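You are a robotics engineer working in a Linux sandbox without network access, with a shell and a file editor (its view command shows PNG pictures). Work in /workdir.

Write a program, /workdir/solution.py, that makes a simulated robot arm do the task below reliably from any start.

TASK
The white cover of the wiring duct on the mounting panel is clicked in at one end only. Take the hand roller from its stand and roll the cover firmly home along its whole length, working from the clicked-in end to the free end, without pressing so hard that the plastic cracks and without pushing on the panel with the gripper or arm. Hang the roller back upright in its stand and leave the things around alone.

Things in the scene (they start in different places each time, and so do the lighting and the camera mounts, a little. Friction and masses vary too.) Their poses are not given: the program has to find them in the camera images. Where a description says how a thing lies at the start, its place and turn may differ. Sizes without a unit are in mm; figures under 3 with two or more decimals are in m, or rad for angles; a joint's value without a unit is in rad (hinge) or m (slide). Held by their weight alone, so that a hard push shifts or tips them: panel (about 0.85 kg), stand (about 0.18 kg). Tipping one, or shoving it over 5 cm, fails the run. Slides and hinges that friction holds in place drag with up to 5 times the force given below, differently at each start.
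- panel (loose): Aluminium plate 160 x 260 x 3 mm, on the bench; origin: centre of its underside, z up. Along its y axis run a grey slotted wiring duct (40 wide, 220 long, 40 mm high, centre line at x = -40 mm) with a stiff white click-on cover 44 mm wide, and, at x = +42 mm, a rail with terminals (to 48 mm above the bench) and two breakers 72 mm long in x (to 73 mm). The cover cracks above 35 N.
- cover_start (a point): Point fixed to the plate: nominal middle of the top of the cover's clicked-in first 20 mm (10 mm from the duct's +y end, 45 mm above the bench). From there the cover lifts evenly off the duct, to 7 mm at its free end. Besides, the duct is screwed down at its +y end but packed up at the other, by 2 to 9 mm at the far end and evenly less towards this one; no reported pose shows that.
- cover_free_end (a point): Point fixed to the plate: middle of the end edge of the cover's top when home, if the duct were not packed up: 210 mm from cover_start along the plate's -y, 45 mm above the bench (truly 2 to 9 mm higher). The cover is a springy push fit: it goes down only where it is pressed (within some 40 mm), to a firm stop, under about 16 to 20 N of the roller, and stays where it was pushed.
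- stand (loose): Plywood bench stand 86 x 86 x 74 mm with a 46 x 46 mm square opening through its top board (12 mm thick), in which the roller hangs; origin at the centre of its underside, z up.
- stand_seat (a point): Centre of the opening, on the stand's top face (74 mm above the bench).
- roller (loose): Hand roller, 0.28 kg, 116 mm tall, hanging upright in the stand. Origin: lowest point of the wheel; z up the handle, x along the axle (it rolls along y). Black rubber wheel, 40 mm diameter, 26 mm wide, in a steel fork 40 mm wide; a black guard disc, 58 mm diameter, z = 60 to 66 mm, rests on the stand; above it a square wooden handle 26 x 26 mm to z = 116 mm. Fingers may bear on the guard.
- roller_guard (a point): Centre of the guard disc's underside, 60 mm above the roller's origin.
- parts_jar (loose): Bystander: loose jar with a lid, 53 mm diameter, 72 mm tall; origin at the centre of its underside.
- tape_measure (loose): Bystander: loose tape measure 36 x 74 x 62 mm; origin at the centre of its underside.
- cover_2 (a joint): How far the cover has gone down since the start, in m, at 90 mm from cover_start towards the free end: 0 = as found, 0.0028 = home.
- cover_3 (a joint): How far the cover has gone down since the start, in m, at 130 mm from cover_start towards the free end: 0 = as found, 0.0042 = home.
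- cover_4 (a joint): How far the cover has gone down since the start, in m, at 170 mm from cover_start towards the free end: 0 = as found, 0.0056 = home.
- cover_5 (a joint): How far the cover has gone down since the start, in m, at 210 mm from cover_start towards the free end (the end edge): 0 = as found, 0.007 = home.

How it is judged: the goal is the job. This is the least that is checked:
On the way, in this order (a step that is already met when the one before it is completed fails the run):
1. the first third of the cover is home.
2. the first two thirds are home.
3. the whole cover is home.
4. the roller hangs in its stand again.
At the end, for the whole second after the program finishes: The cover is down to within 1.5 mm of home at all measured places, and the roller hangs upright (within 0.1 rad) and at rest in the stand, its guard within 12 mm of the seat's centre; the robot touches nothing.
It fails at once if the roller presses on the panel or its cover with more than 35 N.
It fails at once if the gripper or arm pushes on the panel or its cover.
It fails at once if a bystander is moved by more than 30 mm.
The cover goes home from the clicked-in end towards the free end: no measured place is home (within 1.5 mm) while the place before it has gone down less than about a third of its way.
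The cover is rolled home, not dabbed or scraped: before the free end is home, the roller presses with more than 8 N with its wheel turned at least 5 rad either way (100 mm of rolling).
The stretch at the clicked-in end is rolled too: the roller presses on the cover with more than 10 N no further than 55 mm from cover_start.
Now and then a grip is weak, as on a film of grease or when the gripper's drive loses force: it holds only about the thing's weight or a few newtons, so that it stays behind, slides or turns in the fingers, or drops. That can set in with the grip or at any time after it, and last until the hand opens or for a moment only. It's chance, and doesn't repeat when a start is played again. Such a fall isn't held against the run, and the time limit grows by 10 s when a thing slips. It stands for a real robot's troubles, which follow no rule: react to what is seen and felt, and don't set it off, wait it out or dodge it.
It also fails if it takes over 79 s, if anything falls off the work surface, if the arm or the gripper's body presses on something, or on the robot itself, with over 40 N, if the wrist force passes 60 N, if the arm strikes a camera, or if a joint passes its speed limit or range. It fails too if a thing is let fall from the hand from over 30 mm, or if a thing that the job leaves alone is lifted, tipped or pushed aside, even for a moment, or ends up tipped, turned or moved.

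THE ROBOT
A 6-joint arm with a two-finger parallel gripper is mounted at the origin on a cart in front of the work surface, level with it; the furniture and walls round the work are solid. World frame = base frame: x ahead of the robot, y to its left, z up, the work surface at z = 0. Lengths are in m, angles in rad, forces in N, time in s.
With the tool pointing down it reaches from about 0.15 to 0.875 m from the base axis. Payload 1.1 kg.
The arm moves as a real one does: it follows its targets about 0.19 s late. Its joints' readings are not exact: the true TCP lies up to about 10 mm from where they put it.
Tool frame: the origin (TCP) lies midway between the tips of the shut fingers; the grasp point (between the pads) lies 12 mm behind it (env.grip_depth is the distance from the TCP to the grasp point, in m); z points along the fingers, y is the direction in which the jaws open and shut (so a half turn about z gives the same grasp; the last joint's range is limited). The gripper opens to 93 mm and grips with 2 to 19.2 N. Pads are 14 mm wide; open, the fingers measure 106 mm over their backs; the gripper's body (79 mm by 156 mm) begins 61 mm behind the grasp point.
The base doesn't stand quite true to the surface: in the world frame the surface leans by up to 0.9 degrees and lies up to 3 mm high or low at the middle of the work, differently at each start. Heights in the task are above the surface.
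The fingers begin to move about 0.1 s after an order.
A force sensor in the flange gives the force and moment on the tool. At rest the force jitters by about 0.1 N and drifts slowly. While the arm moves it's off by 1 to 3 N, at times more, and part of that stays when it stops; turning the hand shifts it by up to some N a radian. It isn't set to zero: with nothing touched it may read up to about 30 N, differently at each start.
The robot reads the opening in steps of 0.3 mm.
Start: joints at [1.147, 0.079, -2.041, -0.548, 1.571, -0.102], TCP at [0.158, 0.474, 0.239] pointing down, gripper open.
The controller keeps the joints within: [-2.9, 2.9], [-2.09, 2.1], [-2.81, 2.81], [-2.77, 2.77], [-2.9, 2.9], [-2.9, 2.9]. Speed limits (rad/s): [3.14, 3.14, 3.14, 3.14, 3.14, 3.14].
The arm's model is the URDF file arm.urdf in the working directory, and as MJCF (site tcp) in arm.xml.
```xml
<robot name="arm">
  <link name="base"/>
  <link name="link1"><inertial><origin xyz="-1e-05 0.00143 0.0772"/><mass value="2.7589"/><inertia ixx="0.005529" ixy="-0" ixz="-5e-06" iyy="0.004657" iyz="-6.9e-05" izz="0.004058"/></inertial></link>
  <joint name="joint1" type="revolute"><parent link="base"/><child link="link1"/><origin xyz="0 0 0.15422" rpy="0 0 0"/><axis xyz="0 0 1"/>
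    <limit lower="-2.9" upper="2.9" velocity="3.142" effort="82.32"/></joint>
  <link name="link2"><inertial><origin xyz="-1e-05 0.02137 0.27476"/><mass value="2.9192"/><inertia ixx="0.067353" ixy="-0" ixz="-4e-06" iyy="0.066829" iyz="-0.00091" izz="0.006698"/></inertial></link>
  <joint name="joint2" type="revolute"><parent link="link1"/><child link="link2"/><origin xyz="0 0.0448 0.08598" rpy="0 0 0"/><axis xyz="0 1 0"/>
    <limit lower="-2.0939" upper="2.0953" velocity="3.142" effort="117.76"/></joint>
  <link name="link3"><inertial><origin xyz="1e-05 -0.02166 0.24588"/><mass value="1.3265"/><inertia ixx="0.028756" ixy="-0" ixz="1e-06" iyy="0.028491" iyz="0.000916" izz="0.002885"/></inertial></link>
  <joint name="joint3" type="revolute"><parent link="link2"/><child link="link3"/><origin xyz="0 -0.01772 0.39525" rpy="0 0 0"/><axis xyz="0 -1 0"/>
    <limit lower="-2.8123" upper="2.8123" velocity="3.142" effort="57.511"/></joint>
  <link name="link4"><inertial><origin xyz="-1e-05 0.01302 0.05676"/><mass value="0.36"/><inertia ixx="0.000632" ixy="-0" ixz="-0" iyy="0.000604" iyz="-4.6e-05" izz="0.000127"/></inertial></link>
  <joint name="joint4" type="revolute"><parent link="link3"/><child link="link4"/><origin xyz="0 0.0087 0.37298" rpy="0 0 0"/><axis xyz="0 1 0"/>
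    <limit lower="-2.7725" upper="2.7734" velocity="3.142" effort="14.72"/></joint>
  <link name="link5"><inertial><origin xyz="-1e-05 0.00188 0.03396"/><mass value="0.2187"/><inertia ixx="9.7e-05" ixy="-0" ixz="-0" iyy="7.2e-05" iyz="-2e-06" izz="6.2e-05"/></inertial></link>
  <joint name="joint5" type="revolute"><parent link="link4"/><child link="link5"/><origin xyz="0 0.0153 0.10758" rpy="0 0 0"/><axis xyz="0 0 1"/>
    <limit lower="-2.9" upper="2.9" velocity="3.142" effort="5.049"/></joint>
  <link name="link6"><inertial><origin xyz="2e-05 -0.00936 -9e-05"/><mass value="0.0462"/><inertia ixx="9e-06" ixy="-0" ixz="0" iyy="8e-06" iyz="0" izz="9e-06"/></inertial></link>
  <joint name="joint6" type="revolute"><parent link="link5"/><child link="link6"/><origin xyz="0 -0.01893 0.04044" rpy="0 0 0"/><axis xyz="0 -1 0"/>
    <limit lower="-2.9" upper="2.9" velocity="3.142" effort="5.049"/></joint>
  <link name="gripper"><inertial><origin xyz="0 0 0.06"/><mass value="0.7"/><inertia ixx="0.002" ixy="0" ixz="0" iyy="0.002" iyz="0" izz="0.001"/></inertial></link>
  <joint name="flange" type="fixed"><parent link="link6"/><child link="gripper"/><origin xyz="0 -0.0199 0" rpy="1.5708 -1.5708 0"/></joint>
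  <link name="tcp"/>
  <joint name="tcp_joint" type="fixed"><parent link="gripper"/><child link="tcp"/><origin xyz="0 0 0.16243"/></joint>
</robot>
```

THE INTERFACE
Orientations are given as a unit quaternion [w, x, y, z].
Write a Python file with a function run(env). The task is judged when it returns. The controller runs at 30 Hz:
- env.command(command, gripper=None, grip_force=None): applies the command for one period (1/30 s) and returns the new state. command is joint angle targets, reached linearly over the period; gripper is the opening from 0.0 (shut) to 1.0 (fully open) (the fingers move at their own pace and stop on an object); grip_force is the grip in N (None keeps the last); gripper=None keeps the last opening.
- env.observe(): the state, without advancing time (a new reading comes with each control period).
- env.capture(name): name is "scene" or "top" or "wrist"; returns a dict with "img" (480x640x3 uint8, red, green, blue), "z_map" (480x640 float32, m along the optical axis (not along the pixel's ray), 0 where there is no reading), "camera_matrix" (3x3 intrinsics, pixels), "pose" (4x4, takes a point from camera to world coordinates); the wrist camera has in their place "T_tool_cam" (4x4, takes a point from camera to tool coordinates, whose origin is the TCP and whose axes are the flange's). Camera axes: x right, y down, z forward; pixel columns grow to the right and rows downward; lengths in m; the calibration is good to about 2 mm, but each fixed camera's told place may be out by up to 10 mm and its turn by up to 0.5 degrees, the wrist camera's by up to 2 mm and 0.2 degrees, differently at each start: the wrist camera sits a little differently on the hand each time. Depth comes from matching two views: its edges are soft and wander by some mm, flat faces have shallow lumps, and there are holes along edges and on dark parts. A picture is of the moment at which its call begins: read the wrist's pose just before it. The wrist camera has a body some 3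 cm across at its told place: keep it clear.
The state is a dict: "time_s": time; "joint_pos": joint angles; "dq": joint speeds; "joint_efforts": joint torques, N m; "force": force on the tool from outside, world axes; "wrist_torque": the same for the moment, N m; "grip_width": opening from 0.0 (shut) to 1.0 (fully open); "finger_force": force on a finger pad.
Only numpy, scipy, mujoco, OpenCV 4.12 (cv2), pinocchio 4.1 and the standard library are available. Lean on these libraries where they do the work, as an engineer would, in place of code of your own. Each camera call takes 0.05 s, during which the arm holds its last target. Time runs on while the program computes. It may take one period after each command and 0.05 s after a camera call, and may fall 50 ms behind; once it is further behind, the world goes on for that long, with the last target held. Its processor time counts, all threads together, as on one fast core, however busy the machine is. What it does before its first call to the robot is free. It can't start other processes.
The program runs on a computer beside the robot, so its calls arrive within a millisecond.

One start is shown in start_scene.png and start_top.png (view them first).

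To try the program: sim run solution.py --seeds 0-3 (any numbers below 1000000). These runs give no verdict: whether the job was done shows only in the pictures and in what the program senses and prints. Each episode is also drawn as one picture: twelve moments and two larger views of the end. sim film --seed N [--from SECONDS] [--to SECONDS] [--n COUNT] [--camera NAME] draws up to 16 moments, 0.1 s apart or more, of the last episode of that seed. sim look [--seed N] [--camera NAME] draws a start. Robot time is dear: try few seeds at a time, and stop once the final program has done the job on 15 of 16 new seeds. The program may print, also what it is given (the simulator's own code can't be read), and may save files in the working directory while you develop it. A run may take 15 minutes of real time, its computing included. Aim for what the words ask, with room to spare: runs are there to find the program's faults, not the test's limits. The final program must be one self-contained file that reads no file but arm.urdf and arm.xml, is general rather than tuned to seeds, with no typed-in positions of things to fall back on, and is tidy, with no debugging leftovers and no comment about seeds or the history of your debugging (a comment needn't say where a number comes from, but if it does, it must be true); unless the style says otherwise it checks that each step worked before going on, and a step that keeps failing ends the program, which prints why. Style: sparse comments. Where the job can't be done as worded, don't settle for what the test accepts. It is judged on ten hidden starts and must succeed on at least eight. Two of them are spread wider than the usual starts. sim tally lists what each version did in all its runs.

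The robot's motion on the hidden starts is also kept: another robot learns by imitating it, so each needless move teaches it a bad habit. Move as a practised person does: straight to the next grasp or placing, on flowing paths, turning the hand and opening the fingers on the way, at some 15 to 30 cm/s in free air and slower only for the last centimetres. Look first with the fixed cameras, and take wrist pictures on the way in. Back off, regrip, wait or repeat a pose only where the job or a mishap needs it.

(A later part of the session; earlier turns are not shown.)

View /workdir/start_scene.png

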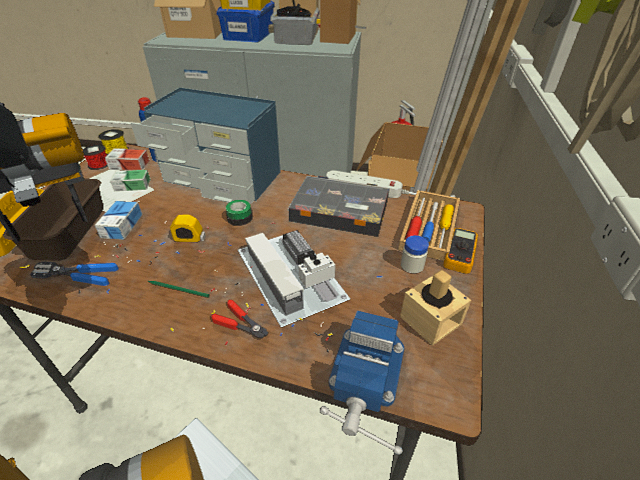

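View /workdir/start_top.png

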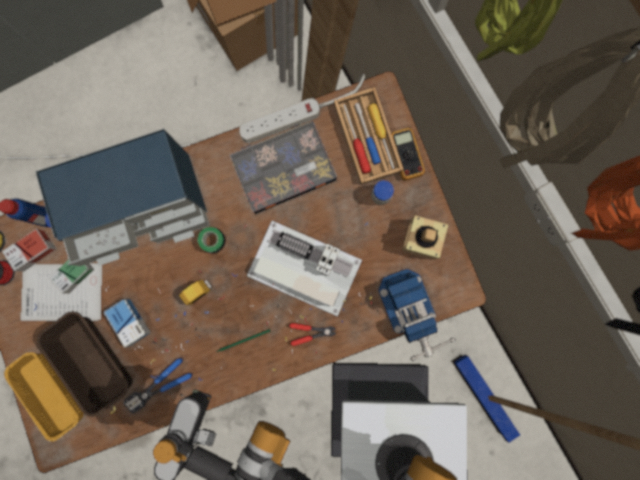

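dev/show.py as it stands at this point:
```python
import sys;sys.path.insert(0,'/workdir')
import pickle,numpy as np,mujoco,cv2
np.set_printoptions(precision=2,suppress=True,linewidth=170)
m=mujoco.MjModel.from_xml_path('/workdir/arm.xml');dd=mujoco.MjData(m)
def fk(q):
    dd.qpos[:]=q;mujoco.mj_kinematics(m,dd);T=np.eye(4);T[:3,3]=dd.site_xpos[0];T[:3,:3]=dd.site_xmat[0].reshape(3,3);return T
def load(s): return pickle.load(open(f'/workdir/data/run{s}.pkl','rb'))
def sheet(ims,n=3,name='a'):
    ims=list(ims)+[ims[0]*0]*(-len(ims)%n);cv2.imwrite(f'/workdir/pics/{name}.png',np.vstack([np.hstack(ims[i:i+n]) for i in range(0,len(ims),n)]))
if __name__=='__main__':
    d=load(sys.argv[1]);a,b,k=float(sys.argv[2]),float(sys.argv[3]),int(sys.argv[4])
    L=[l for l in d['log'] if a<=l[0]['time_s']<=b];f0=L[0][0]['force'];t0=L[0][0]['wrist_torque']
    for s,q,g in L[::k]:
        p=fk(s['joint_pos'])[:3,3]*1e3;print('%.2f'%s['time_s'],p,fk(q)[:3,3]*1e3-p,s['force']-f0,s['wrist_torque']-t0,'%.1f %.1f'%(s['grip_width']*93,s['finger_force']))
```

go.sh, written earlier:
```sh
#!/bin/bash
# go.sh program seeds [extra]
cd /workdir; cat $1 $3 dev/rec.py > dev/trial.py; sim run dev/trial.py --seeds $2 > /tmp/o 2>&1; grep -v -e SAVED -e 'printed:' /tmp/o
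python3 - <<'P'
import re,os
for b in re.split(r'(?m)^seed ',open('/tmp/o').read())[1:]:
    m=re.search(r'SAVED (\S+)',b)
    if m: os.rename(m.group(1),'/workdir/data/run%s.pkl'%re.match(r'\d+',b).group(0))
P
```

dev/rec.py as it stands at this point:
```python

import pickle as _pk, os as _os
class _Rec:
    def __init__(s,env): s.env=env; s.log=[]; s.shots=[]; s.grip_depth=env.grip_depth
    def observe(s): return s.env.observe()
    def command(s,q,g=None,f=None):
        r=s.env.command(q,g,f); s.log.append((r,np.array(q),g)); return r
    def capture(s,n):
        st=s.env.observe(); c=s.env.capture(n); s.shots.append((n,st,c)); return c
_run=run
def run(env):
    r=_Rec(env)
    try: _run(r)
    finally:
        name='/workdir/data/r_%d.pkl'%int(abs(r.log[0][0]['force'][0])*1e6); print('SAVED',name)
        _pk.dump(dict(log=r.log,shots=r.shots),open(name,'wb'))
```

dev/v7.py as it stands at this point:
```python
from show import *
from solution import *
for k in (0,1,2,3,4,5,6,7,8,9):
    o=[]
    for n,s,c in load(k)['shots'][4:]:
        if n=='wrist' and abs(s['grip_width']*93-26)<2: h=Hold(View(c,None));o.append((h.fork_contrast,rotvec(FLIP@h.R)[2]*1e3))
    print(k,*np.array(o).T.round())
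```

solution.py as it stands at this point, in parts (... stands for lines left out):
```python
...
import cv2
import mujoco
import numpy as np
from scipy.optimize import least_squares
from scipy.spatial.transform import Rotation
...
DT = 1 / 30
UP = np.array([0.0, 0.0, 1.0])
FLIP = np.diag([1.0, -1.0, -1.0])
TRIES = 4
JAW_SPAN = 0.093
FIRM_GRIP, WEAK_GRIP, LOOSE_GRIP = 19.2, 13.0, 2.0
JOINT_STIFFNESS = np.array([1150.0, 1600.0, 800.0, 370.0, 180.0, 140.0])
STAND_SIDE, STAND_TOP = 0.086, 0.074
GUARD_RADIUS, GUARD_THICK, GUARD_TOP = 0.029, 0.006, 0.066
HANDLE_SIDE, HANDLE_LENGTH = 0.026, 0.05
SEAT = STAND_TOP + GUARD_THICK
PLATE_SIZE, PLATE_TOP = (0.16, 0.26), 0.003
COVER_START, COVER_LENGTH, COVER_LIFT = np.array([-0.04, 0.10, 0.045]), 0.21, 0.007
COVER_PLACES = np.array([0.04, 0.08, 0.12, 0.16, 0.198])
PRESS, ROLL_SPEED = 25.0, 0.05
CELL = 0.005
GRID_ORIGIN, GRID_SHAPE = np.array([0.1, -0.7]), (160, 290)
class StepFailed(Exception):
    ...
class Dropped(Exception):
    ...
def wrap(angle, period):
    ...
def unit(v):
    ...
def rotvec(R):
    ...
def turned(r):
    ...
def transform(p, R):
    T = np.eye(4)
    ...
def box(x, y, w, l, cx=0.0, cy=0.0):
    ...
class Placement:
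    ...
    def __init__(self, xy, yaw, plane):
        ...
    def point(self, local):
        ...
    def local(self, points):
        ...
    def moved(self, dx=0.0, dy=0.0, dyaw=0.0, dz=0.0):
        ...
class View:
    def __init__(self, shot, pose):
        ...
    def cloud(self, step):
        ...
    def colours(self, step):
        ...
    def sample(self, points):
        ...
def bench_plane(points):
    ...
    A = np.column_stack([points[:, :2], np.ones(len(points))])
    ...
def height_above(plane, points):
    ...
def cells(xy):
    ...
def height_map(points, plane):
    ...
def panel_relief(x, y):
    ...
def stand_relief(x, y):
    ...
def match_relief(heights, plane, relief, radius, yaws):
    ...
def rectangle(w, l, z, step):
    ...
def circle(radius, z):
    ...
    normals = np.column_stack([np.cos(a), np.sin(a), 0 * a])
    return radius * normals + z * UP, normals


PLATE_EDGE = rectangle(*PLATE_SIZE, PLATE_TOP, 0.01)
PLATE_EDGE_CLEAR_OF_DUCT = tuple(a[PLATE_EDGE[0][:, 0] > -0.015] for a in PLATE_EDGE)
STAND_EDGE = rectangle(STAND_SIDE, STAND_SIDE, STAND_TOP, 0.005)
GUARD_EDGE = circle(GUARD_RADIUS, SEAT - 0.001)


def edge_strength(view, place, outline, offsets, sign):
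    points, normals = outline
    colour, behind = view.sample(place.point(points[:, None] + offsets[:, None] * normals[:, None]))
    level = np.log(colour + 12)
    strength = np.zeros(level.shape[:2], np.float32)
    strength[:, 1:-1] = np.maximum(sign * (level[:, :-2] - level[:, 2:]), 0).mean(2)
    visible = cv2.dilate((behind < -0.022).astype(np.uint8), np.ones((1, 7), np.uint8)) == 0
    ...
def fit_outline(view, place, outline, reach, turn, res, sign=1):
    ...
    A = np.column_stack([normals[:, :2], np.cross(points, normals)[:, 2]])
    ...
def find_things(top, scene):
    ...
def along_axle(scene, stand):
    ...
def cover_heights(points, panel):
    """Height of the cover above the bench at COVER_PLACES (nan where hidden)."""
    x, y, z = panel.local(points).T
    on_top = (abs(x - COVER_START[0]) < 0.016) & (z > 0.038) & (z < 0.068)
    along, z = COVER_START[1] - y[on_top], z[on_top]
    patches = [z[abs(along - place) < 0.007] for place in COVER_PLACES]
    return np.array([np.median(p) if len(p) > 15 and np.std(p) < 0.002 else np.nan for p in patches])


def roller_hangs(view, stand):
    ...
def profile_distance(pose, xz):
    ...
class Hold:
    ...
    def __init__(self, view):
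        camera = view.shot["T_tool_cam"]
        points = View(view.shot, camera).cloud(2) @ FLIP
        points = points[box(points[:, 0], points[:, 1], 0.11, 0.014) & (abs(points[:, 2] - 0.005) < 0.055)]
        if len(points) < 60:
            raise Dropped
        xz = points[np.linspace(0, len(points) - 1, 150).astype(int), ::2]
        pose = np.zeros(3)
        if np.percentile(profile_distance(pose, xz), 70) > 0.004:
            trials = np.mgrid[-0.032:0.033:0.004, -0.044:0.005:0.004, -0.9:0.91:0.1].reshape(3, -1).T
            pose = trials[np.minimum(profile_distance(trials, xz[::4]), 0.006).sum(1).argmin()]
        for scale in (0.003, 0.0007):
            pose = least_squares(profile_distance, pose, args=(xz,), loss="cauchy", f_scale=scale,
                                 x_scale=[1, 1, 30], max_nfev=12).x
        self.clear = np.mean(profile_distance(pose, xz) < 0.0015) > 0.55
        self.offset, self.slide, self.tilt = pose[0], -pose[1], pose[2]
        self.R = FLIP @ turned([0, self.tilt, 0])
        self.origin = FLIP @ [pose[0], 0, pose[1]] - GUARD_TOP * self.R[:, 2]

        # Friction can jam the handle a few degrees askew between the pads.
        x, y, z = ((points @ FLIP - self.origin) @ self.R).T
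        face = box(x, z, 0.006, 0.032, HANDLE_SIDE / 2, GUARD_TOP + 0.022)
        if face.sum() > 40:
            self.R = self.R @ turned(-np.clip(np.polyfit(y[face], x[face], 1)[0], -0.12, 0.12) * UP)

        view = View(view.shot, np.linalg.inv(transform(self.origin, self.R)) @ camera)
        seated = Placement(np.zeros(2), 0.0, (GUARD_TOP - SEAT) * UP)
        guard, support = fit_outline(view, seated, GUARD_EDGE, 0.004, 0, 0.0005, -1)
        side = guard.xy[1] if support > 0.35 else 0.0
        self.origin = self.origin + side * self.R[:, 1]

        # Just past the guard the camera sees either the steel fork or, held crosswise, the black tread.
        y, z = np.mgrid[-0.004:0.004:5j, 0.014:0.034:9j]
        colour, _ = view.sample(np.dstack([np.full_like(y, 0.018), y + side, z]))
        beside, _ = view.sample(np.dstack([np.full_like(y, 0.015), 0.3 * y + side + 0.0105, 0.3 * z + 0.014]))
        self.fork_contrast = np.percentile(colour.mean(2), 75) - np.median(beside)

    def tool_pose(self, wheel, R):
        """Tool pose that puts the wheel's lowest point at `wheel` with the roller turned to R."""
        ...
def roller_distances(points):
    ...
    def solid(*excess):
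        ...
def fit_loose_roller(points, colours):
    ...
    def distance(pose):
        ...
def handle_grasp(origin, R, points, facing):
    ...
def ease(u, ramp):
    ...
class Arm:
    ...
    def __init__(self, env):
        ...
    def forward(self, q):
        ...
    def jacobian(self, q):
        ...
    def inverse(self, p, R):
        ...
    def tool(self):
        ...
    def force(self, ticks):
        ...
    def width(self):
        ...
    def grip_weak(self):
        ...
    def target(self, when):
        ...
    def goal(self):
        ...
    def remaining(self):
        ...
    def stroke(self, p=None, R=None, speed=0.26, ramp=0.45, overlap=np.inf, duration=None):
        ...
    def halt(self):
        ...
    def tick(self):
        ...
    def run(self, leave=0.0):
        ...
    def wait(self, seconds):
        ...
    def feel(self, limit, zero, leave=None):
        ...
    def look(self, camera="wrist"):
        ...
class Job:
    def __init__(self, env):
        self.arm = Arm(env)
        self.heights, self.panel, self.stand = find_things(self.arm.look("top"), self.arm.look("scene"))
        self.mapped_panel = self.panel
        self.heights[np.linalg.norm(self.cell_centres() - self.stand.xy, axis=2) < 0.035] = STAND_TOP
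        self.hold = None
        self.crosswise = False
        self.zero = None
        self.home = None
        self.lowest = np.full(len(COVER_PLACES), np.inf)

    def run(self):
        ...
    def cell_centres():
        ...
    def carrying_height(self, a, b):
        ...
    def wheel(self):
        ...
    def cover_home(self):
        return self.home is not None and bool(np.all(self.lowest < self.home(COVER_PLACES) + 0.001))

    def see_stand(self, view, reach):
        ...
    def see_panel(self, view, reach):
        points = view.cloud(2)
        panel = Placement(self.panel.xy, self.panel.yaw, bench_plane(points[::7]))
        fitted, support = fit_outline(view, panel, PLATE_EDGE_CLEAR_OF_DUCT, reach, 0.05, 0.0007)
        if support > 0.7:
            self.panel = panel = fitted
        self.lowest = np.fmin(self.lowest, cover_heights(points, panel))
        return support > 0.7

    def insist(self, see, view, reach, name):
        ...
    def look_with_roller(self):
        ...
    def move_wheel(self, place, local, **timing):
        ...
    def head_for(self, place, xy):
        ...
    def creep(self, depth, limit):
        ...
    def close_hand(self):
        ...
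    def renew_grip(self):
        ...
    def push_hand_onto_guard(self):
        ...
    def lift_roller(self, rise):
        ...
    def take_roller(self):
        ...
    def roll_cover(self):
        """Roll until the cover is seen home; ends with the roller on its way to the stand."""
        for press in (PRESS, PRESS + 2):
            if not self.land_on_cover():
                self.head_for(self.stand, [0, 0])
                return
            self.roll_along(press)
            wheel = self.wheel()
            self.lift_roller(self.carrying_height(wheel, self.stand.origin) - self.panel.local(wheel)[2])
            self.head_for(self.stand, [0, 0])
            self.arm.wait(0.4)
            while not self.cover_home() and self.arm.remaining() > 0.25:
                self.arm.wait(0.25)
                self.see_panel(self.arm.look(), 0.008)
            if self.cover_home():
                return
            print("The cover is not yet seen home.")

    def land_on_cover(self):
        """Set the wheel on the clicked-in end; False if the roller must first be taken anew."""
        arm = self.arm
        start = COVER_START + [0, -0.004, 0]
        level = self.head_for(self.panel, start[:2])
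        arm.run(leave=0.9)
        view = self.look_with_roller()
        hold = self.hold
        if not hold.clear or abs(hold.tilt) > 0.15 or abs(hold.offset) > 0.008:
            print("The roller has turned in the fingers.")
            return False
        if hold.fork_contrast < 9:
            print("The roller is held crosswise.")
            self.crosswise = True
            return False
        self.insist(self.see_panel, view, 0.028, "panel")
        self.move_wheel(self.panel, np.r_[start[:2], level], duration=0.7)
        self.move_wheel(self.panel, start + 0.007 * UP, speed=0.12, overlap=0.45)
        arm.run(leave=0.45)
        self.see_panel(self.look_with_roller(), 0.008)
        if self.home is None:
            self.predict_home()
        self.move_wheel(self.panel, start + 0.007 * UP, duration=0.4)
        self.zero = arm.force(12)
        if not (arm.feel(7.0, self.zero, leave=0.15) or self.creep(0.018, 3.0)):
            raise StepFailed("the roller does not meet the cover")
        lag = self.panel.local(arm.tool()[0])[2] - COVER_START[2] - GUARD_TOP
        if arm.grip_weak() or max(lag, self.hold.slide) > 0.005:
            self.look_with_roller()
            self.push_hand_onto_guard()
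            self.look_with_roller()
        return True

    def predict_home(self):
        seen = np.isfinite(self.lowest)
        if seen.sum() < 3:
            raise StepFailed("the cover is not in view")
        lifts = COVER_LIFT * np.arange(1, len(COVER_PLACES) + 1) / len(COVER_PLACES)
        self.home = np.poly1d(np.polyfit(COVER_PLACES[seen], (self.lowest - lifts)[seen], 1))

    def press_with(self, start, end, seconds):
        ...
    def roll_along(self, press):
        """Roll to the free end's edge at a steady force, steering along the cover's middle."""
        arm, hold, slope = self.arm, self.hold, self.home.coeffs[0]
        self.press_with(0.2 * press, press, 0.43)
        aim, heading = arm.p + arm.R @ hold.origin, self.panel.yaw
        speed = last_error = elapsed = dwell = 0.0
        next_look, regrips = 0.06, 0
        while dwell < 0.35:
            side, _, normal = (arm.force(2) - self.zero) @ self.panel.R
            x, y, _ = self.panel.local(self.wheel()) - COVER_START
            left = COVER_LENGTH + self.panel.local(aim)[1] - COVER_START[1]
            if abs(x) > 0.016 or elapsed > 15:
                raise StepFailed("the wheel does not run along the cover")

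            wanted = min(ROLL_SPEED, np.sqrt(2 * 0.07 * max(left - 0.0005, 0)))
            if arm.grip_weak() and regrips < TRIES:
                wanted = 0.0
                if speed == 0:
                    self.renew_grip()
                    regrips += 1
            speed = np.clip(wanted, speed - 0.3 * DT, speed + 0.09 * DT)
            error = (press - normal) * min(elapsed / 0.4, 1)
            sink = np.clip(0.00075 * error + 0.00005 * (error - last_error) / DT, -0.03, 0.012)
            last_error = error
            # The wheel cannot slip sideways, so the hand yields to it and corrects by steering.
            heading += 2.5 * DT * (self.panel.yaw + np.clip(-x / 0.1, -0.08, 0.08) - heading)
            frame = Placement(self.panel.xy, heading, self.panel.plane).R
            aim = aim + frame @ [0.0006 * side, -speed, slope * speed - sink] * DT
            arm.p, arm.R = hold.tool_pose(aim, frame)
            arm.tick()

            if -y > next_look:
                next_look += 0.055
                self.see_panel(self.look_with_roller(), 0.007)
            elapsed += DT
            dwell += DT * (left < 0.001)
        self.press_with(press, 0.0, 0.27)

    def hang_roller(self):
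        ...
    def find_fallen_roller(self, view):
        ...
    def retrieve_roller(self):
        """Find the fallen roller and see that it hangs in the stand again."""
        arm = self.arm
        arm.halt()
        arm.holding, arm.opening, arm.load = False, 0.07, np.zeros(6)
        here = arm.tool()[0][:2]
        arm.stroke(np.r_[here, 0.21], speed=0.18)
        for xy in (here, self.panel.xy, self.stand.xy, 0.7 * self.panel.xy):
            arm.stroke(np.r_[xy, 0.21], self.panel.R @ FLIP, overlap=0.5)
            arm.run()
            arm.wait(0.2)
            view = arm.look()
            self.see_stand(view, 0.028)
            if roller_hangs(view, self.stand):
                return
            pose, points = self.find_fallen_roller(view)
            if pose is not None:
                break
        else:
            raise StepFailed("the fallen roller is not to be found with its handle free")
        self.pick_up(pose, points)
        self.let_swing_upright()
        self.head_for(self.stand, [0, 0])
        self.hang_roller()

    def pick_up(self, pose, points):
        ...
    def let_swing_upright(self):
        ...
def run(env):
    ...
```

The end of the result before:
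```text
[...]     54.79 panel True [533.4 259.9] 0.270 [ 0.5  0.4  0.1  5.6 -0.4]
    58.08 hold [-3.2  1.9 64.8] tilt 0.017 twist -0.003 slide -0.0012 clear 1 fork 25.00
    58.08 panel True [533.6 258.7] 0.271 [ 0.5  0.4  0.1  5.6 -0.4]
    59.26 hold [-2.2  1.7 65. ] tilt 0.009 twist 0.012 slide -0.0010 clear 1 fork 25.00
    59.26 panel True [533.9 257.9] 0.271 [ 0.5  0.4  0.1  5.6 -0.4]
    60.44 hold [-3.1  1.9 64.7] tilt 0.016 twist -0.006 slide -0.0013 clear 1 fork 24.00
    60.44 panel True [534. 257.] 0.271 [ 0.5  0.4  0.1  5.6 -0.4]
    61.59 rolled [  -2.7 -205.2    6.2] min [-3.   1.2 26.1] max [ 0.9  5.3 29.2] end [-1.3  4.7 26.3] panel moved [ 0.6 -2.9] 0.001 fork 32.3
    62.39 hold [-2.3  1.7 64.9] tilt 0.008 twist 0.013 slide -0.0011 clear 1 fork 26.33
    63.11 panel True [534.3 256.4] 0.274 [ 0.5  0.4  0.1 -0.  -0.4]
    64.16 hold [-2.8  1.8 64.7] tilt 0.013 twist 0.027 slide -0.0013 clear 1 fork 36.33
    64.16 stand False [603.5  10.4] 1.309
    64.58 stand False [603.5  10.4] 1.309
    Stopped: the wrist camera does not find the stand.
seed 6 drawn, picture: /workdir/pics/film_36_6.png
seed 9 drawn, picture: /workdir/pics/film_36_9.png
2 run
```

```bash
cd /workdir; rm -f data/r_*; python3 - <<'E'
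s=open('solution.py').read()
def rep(a,b):
    global s
    assert s.count(a)==1,(s.count(a),a); s=s.replace(a,b)
a=s.index("        # Friction can jam");b=s.index("        view = View(view.shot, np.linalg.inv")
s=s[:a]+s[b:]
rep('''        self.origin = self.origin + side * self.R[:, 1]
''','''        self.origin = self.origin + side * self.R[:, 1]

        # Friction can jam the handle a few degrees askew between the pads.
        offsets = np.arange(-12, 13) * 0.00025
        strength, _ = edge_strength(view, seated.moved(dy=side), HANDLE_FOOT, offsets, 1)
        weight = np.maximum(strength - 0.4 * strength.max(1, keepdims=True), 0) + 1e-9
        line = np.polyfit(HANDLE_FOOT[0][:, 1], weight @ offsets / weight.sum(1), 1)
        if abs(line[0]) < 0.12:
            self.R = self.R @ turned(-line[0] * UP)
''')
rep('''GUARD_EDGE = circle(GUARD_RADIUS, SEAT - 0.001)
''','''GUARD_EDGE = circle(GUARD_RADIUS, SEAT - 0.001)
HANDLE_FOOT = (np.array([(HANDLE_SIDE / 2, y, SEAT) for y in np.linspace(-0.008, 0.008, 33)]),
               np.tile([1.0, 0.0, 0.0], (33, 1)))
''')
rep('''    return np.array([np.median(p) if len(p) > 15 and np.std(p) < 0.002 else np.nan for p in patches])''',
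'''    flat = [len(p) > 15 and np.ptp(np.percentile(p, [20, 80])) < 0.002 for p in patches]
    return np.array([np.median(p) if ok else np.nan for p, ok in zip(patches, flat)])''')
rep('''        self.lowest = np.full(len(COVER_PLACES), np.inf)
''','''        self.cover = np.full(len(COVER_PLACES), np.nan)
        self.passed = np.zeros(len(COVER_PLACES), bool)
''')
rep('''        return self.home is not None and bool(np.all(self.lowest < self.home(COVER_PLACES) + 0.001))
''','''        """The wheel has passed every place, most have been seen since, and none stands proud."""
        return (self.passed.all() and np.isfinite(self.cover).sum() >= 3
                and not np.any(self.cover > self.home(COVER_PLACES) + 0.001))

    def mark_passed(self, passed):
        self.cover[passed & ~self.passed] = np.nan
        self.passed = passed
''')
rep("self.lowest = np.fmin(self.lowest, cover_heights(points, panel))","self.cover = np.fmin(self.cover, cover_heights(points, panel))")
rep('''            while not self.cover_home() and self.arm''','''            while np.isnan(self.cover).any() and self.arm''')
rep("np.isfinite(self.lowest)","np.isfinite(self.cover)")
rep("(self.lowest - lifts)","(self.cover - lifts)")
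rep('''                next_look += 0.055
''','''                next_look += 0.055
                self.mark_passed(COVER_PLACES < -y - 0.02)
''')
rep('''        self.press_with(press, 0.0, 0.27)
''','''        self.mark_passed(COVER_PLACES <= COVER_LENGTH)
        self.press_with(press, 0.0, 0.27)
''')
rep("self.fork_contrast = np.percentile(colour.mean(2), 75) - np.median(beside)","self.crosswise = np.percentile(colour.mean(2), 75) - np.median(beside) < 9")
rep("if hold.fork_contrast < 9:","if hold.crosswise:")
rep('''        self.let_swing_upright()
''','''        self.let_swing_upright()
        self.crosswise = self.hold.crosswise
''')
open('solution.py','w').write(s)
s=open('dev/rec.py').read()
s=s.replace("s.shots.append((n,st,c))","s.shots.append((n,st,c))").replace("_pk.dump(dict(log=r.log,shots=r.shots),open(name,'wb'))","_pk.dump(dict(log=r.log,shots=r.shots if len(r.shots)<27 else r.shots[:15]+r.shots[-11:]),open(name,'wb'))")
open('dev/rec.py','w').write(s)
E
sed -i 's/j.lowest/j.cover/g; s/fork_contrast/crosswise/g' dev/dbg.py dev/v7.py; (cd dev; sed -i 's/(0,1,2,3,4,5,6,7,8,9)/(0,1,2,5,7,8)/' v7.py; python3 v7.py)
cat > dev/e3.py <<'E'
def run(env):
    job=Job(env);arm=job.arm
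    job.crosswise=True;job.take_roller();job.head_for(job.panel,[0,-.1]);arm.run();job.head_for(job.stand,[0,0])
    try: job.hang_roller()
    except Exception as e: print('EXC',repr(e))
E
dev/go.sh solution.py 6,9 "dev/verb.py dev/dbg.py dev/e3.py"; cd dev;  python3 -c "
from show import *
sheet([c['img'][...,::-1] for k in (6,9) for n,s,c in [load(k)['shots'][i] for i in (2,-2,-1)]])"
```

View /workdir/pics/a.png

```text
0 [0. 0. 0. 0.] [41. 41. 14. 20.]
1 [0. 0. 0. 0. 0. 0.] [-19. -18. -26. -16. -16. -17.]
2 [0. 0. 0. 0. 0. 0.] [  0.  -3.   3.   5.  -9. -34.]
5 [0. 0. 0. 0. 0. 0.] [ -6.  -2. -14. -21.  12. -14.]
7 [0. 0. 0. 0. 0. 0. 0. 0. 0. 0.] [-37. -49. -34. -29. -21. -43. -28. -37. -20. -43.]
8 [0. 0. 0. 0. 0. 0.] [-41. -36. -37. -20. -12.  -7.]
seed 6: ran (14.51 s, 0.19 s of it while the program computed)
  peaks (forces smoothed over 0.04 s; joint_speed as a share of its limit): {'wrist_N': 7.42, 'joint_speed': 0.29}
     2.89 stand True [582.9 -71.6] -1.237
     3.41 stand True [582.2 -71.9] -1.234
     5.66 hold [ 1.2  1.6 64.4] tilt -0.006 twist -0.040 slide -0.0016 clear 1 fork 0.00
     9.81 hold [ 0.9  1.8 64.3] tilt -0.004 twist -0.050 slide -0.0017 clear 1 fork 1.00
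     9.81 stand True [581.9 -72.4] -1.235
    13.16 stand True [581.8 -72.1] -1.229
    13.16 hung; cover None
seed 9: ran (13.31 s, 0.19 s of it while the program computed)
  peaks (forces smoothed over 0.04 s; joint_speed as a share of its limit): {'wrist_N': 8.33, 'joint_speed': 0.49}
     2.73 stand True [604.4  10.7] 1.310
     3.24 stand True [603.5  10.2] 1.309
     5.46 hold [-0.6  2.  64.9] tilt -0.000 twist -0.054 slide -0.0011 clear 1 fork 0.00
     8.61 hold [-0.3  1.8 65. ] tilt -0.001 twist -0.041 slide -0.0010 clear 1 fork 1.00
     8.61 stand True [603.6  10.6] 1.313
    11.96 stand True [603.3  10.4] 1.307
    11.96 hung; cover None
seed 6 drawn, picture: /workdir/pics/film_38_6.png
seed 9 drawn, picture: /workdir/pics/film_38_9.png
2 run
```

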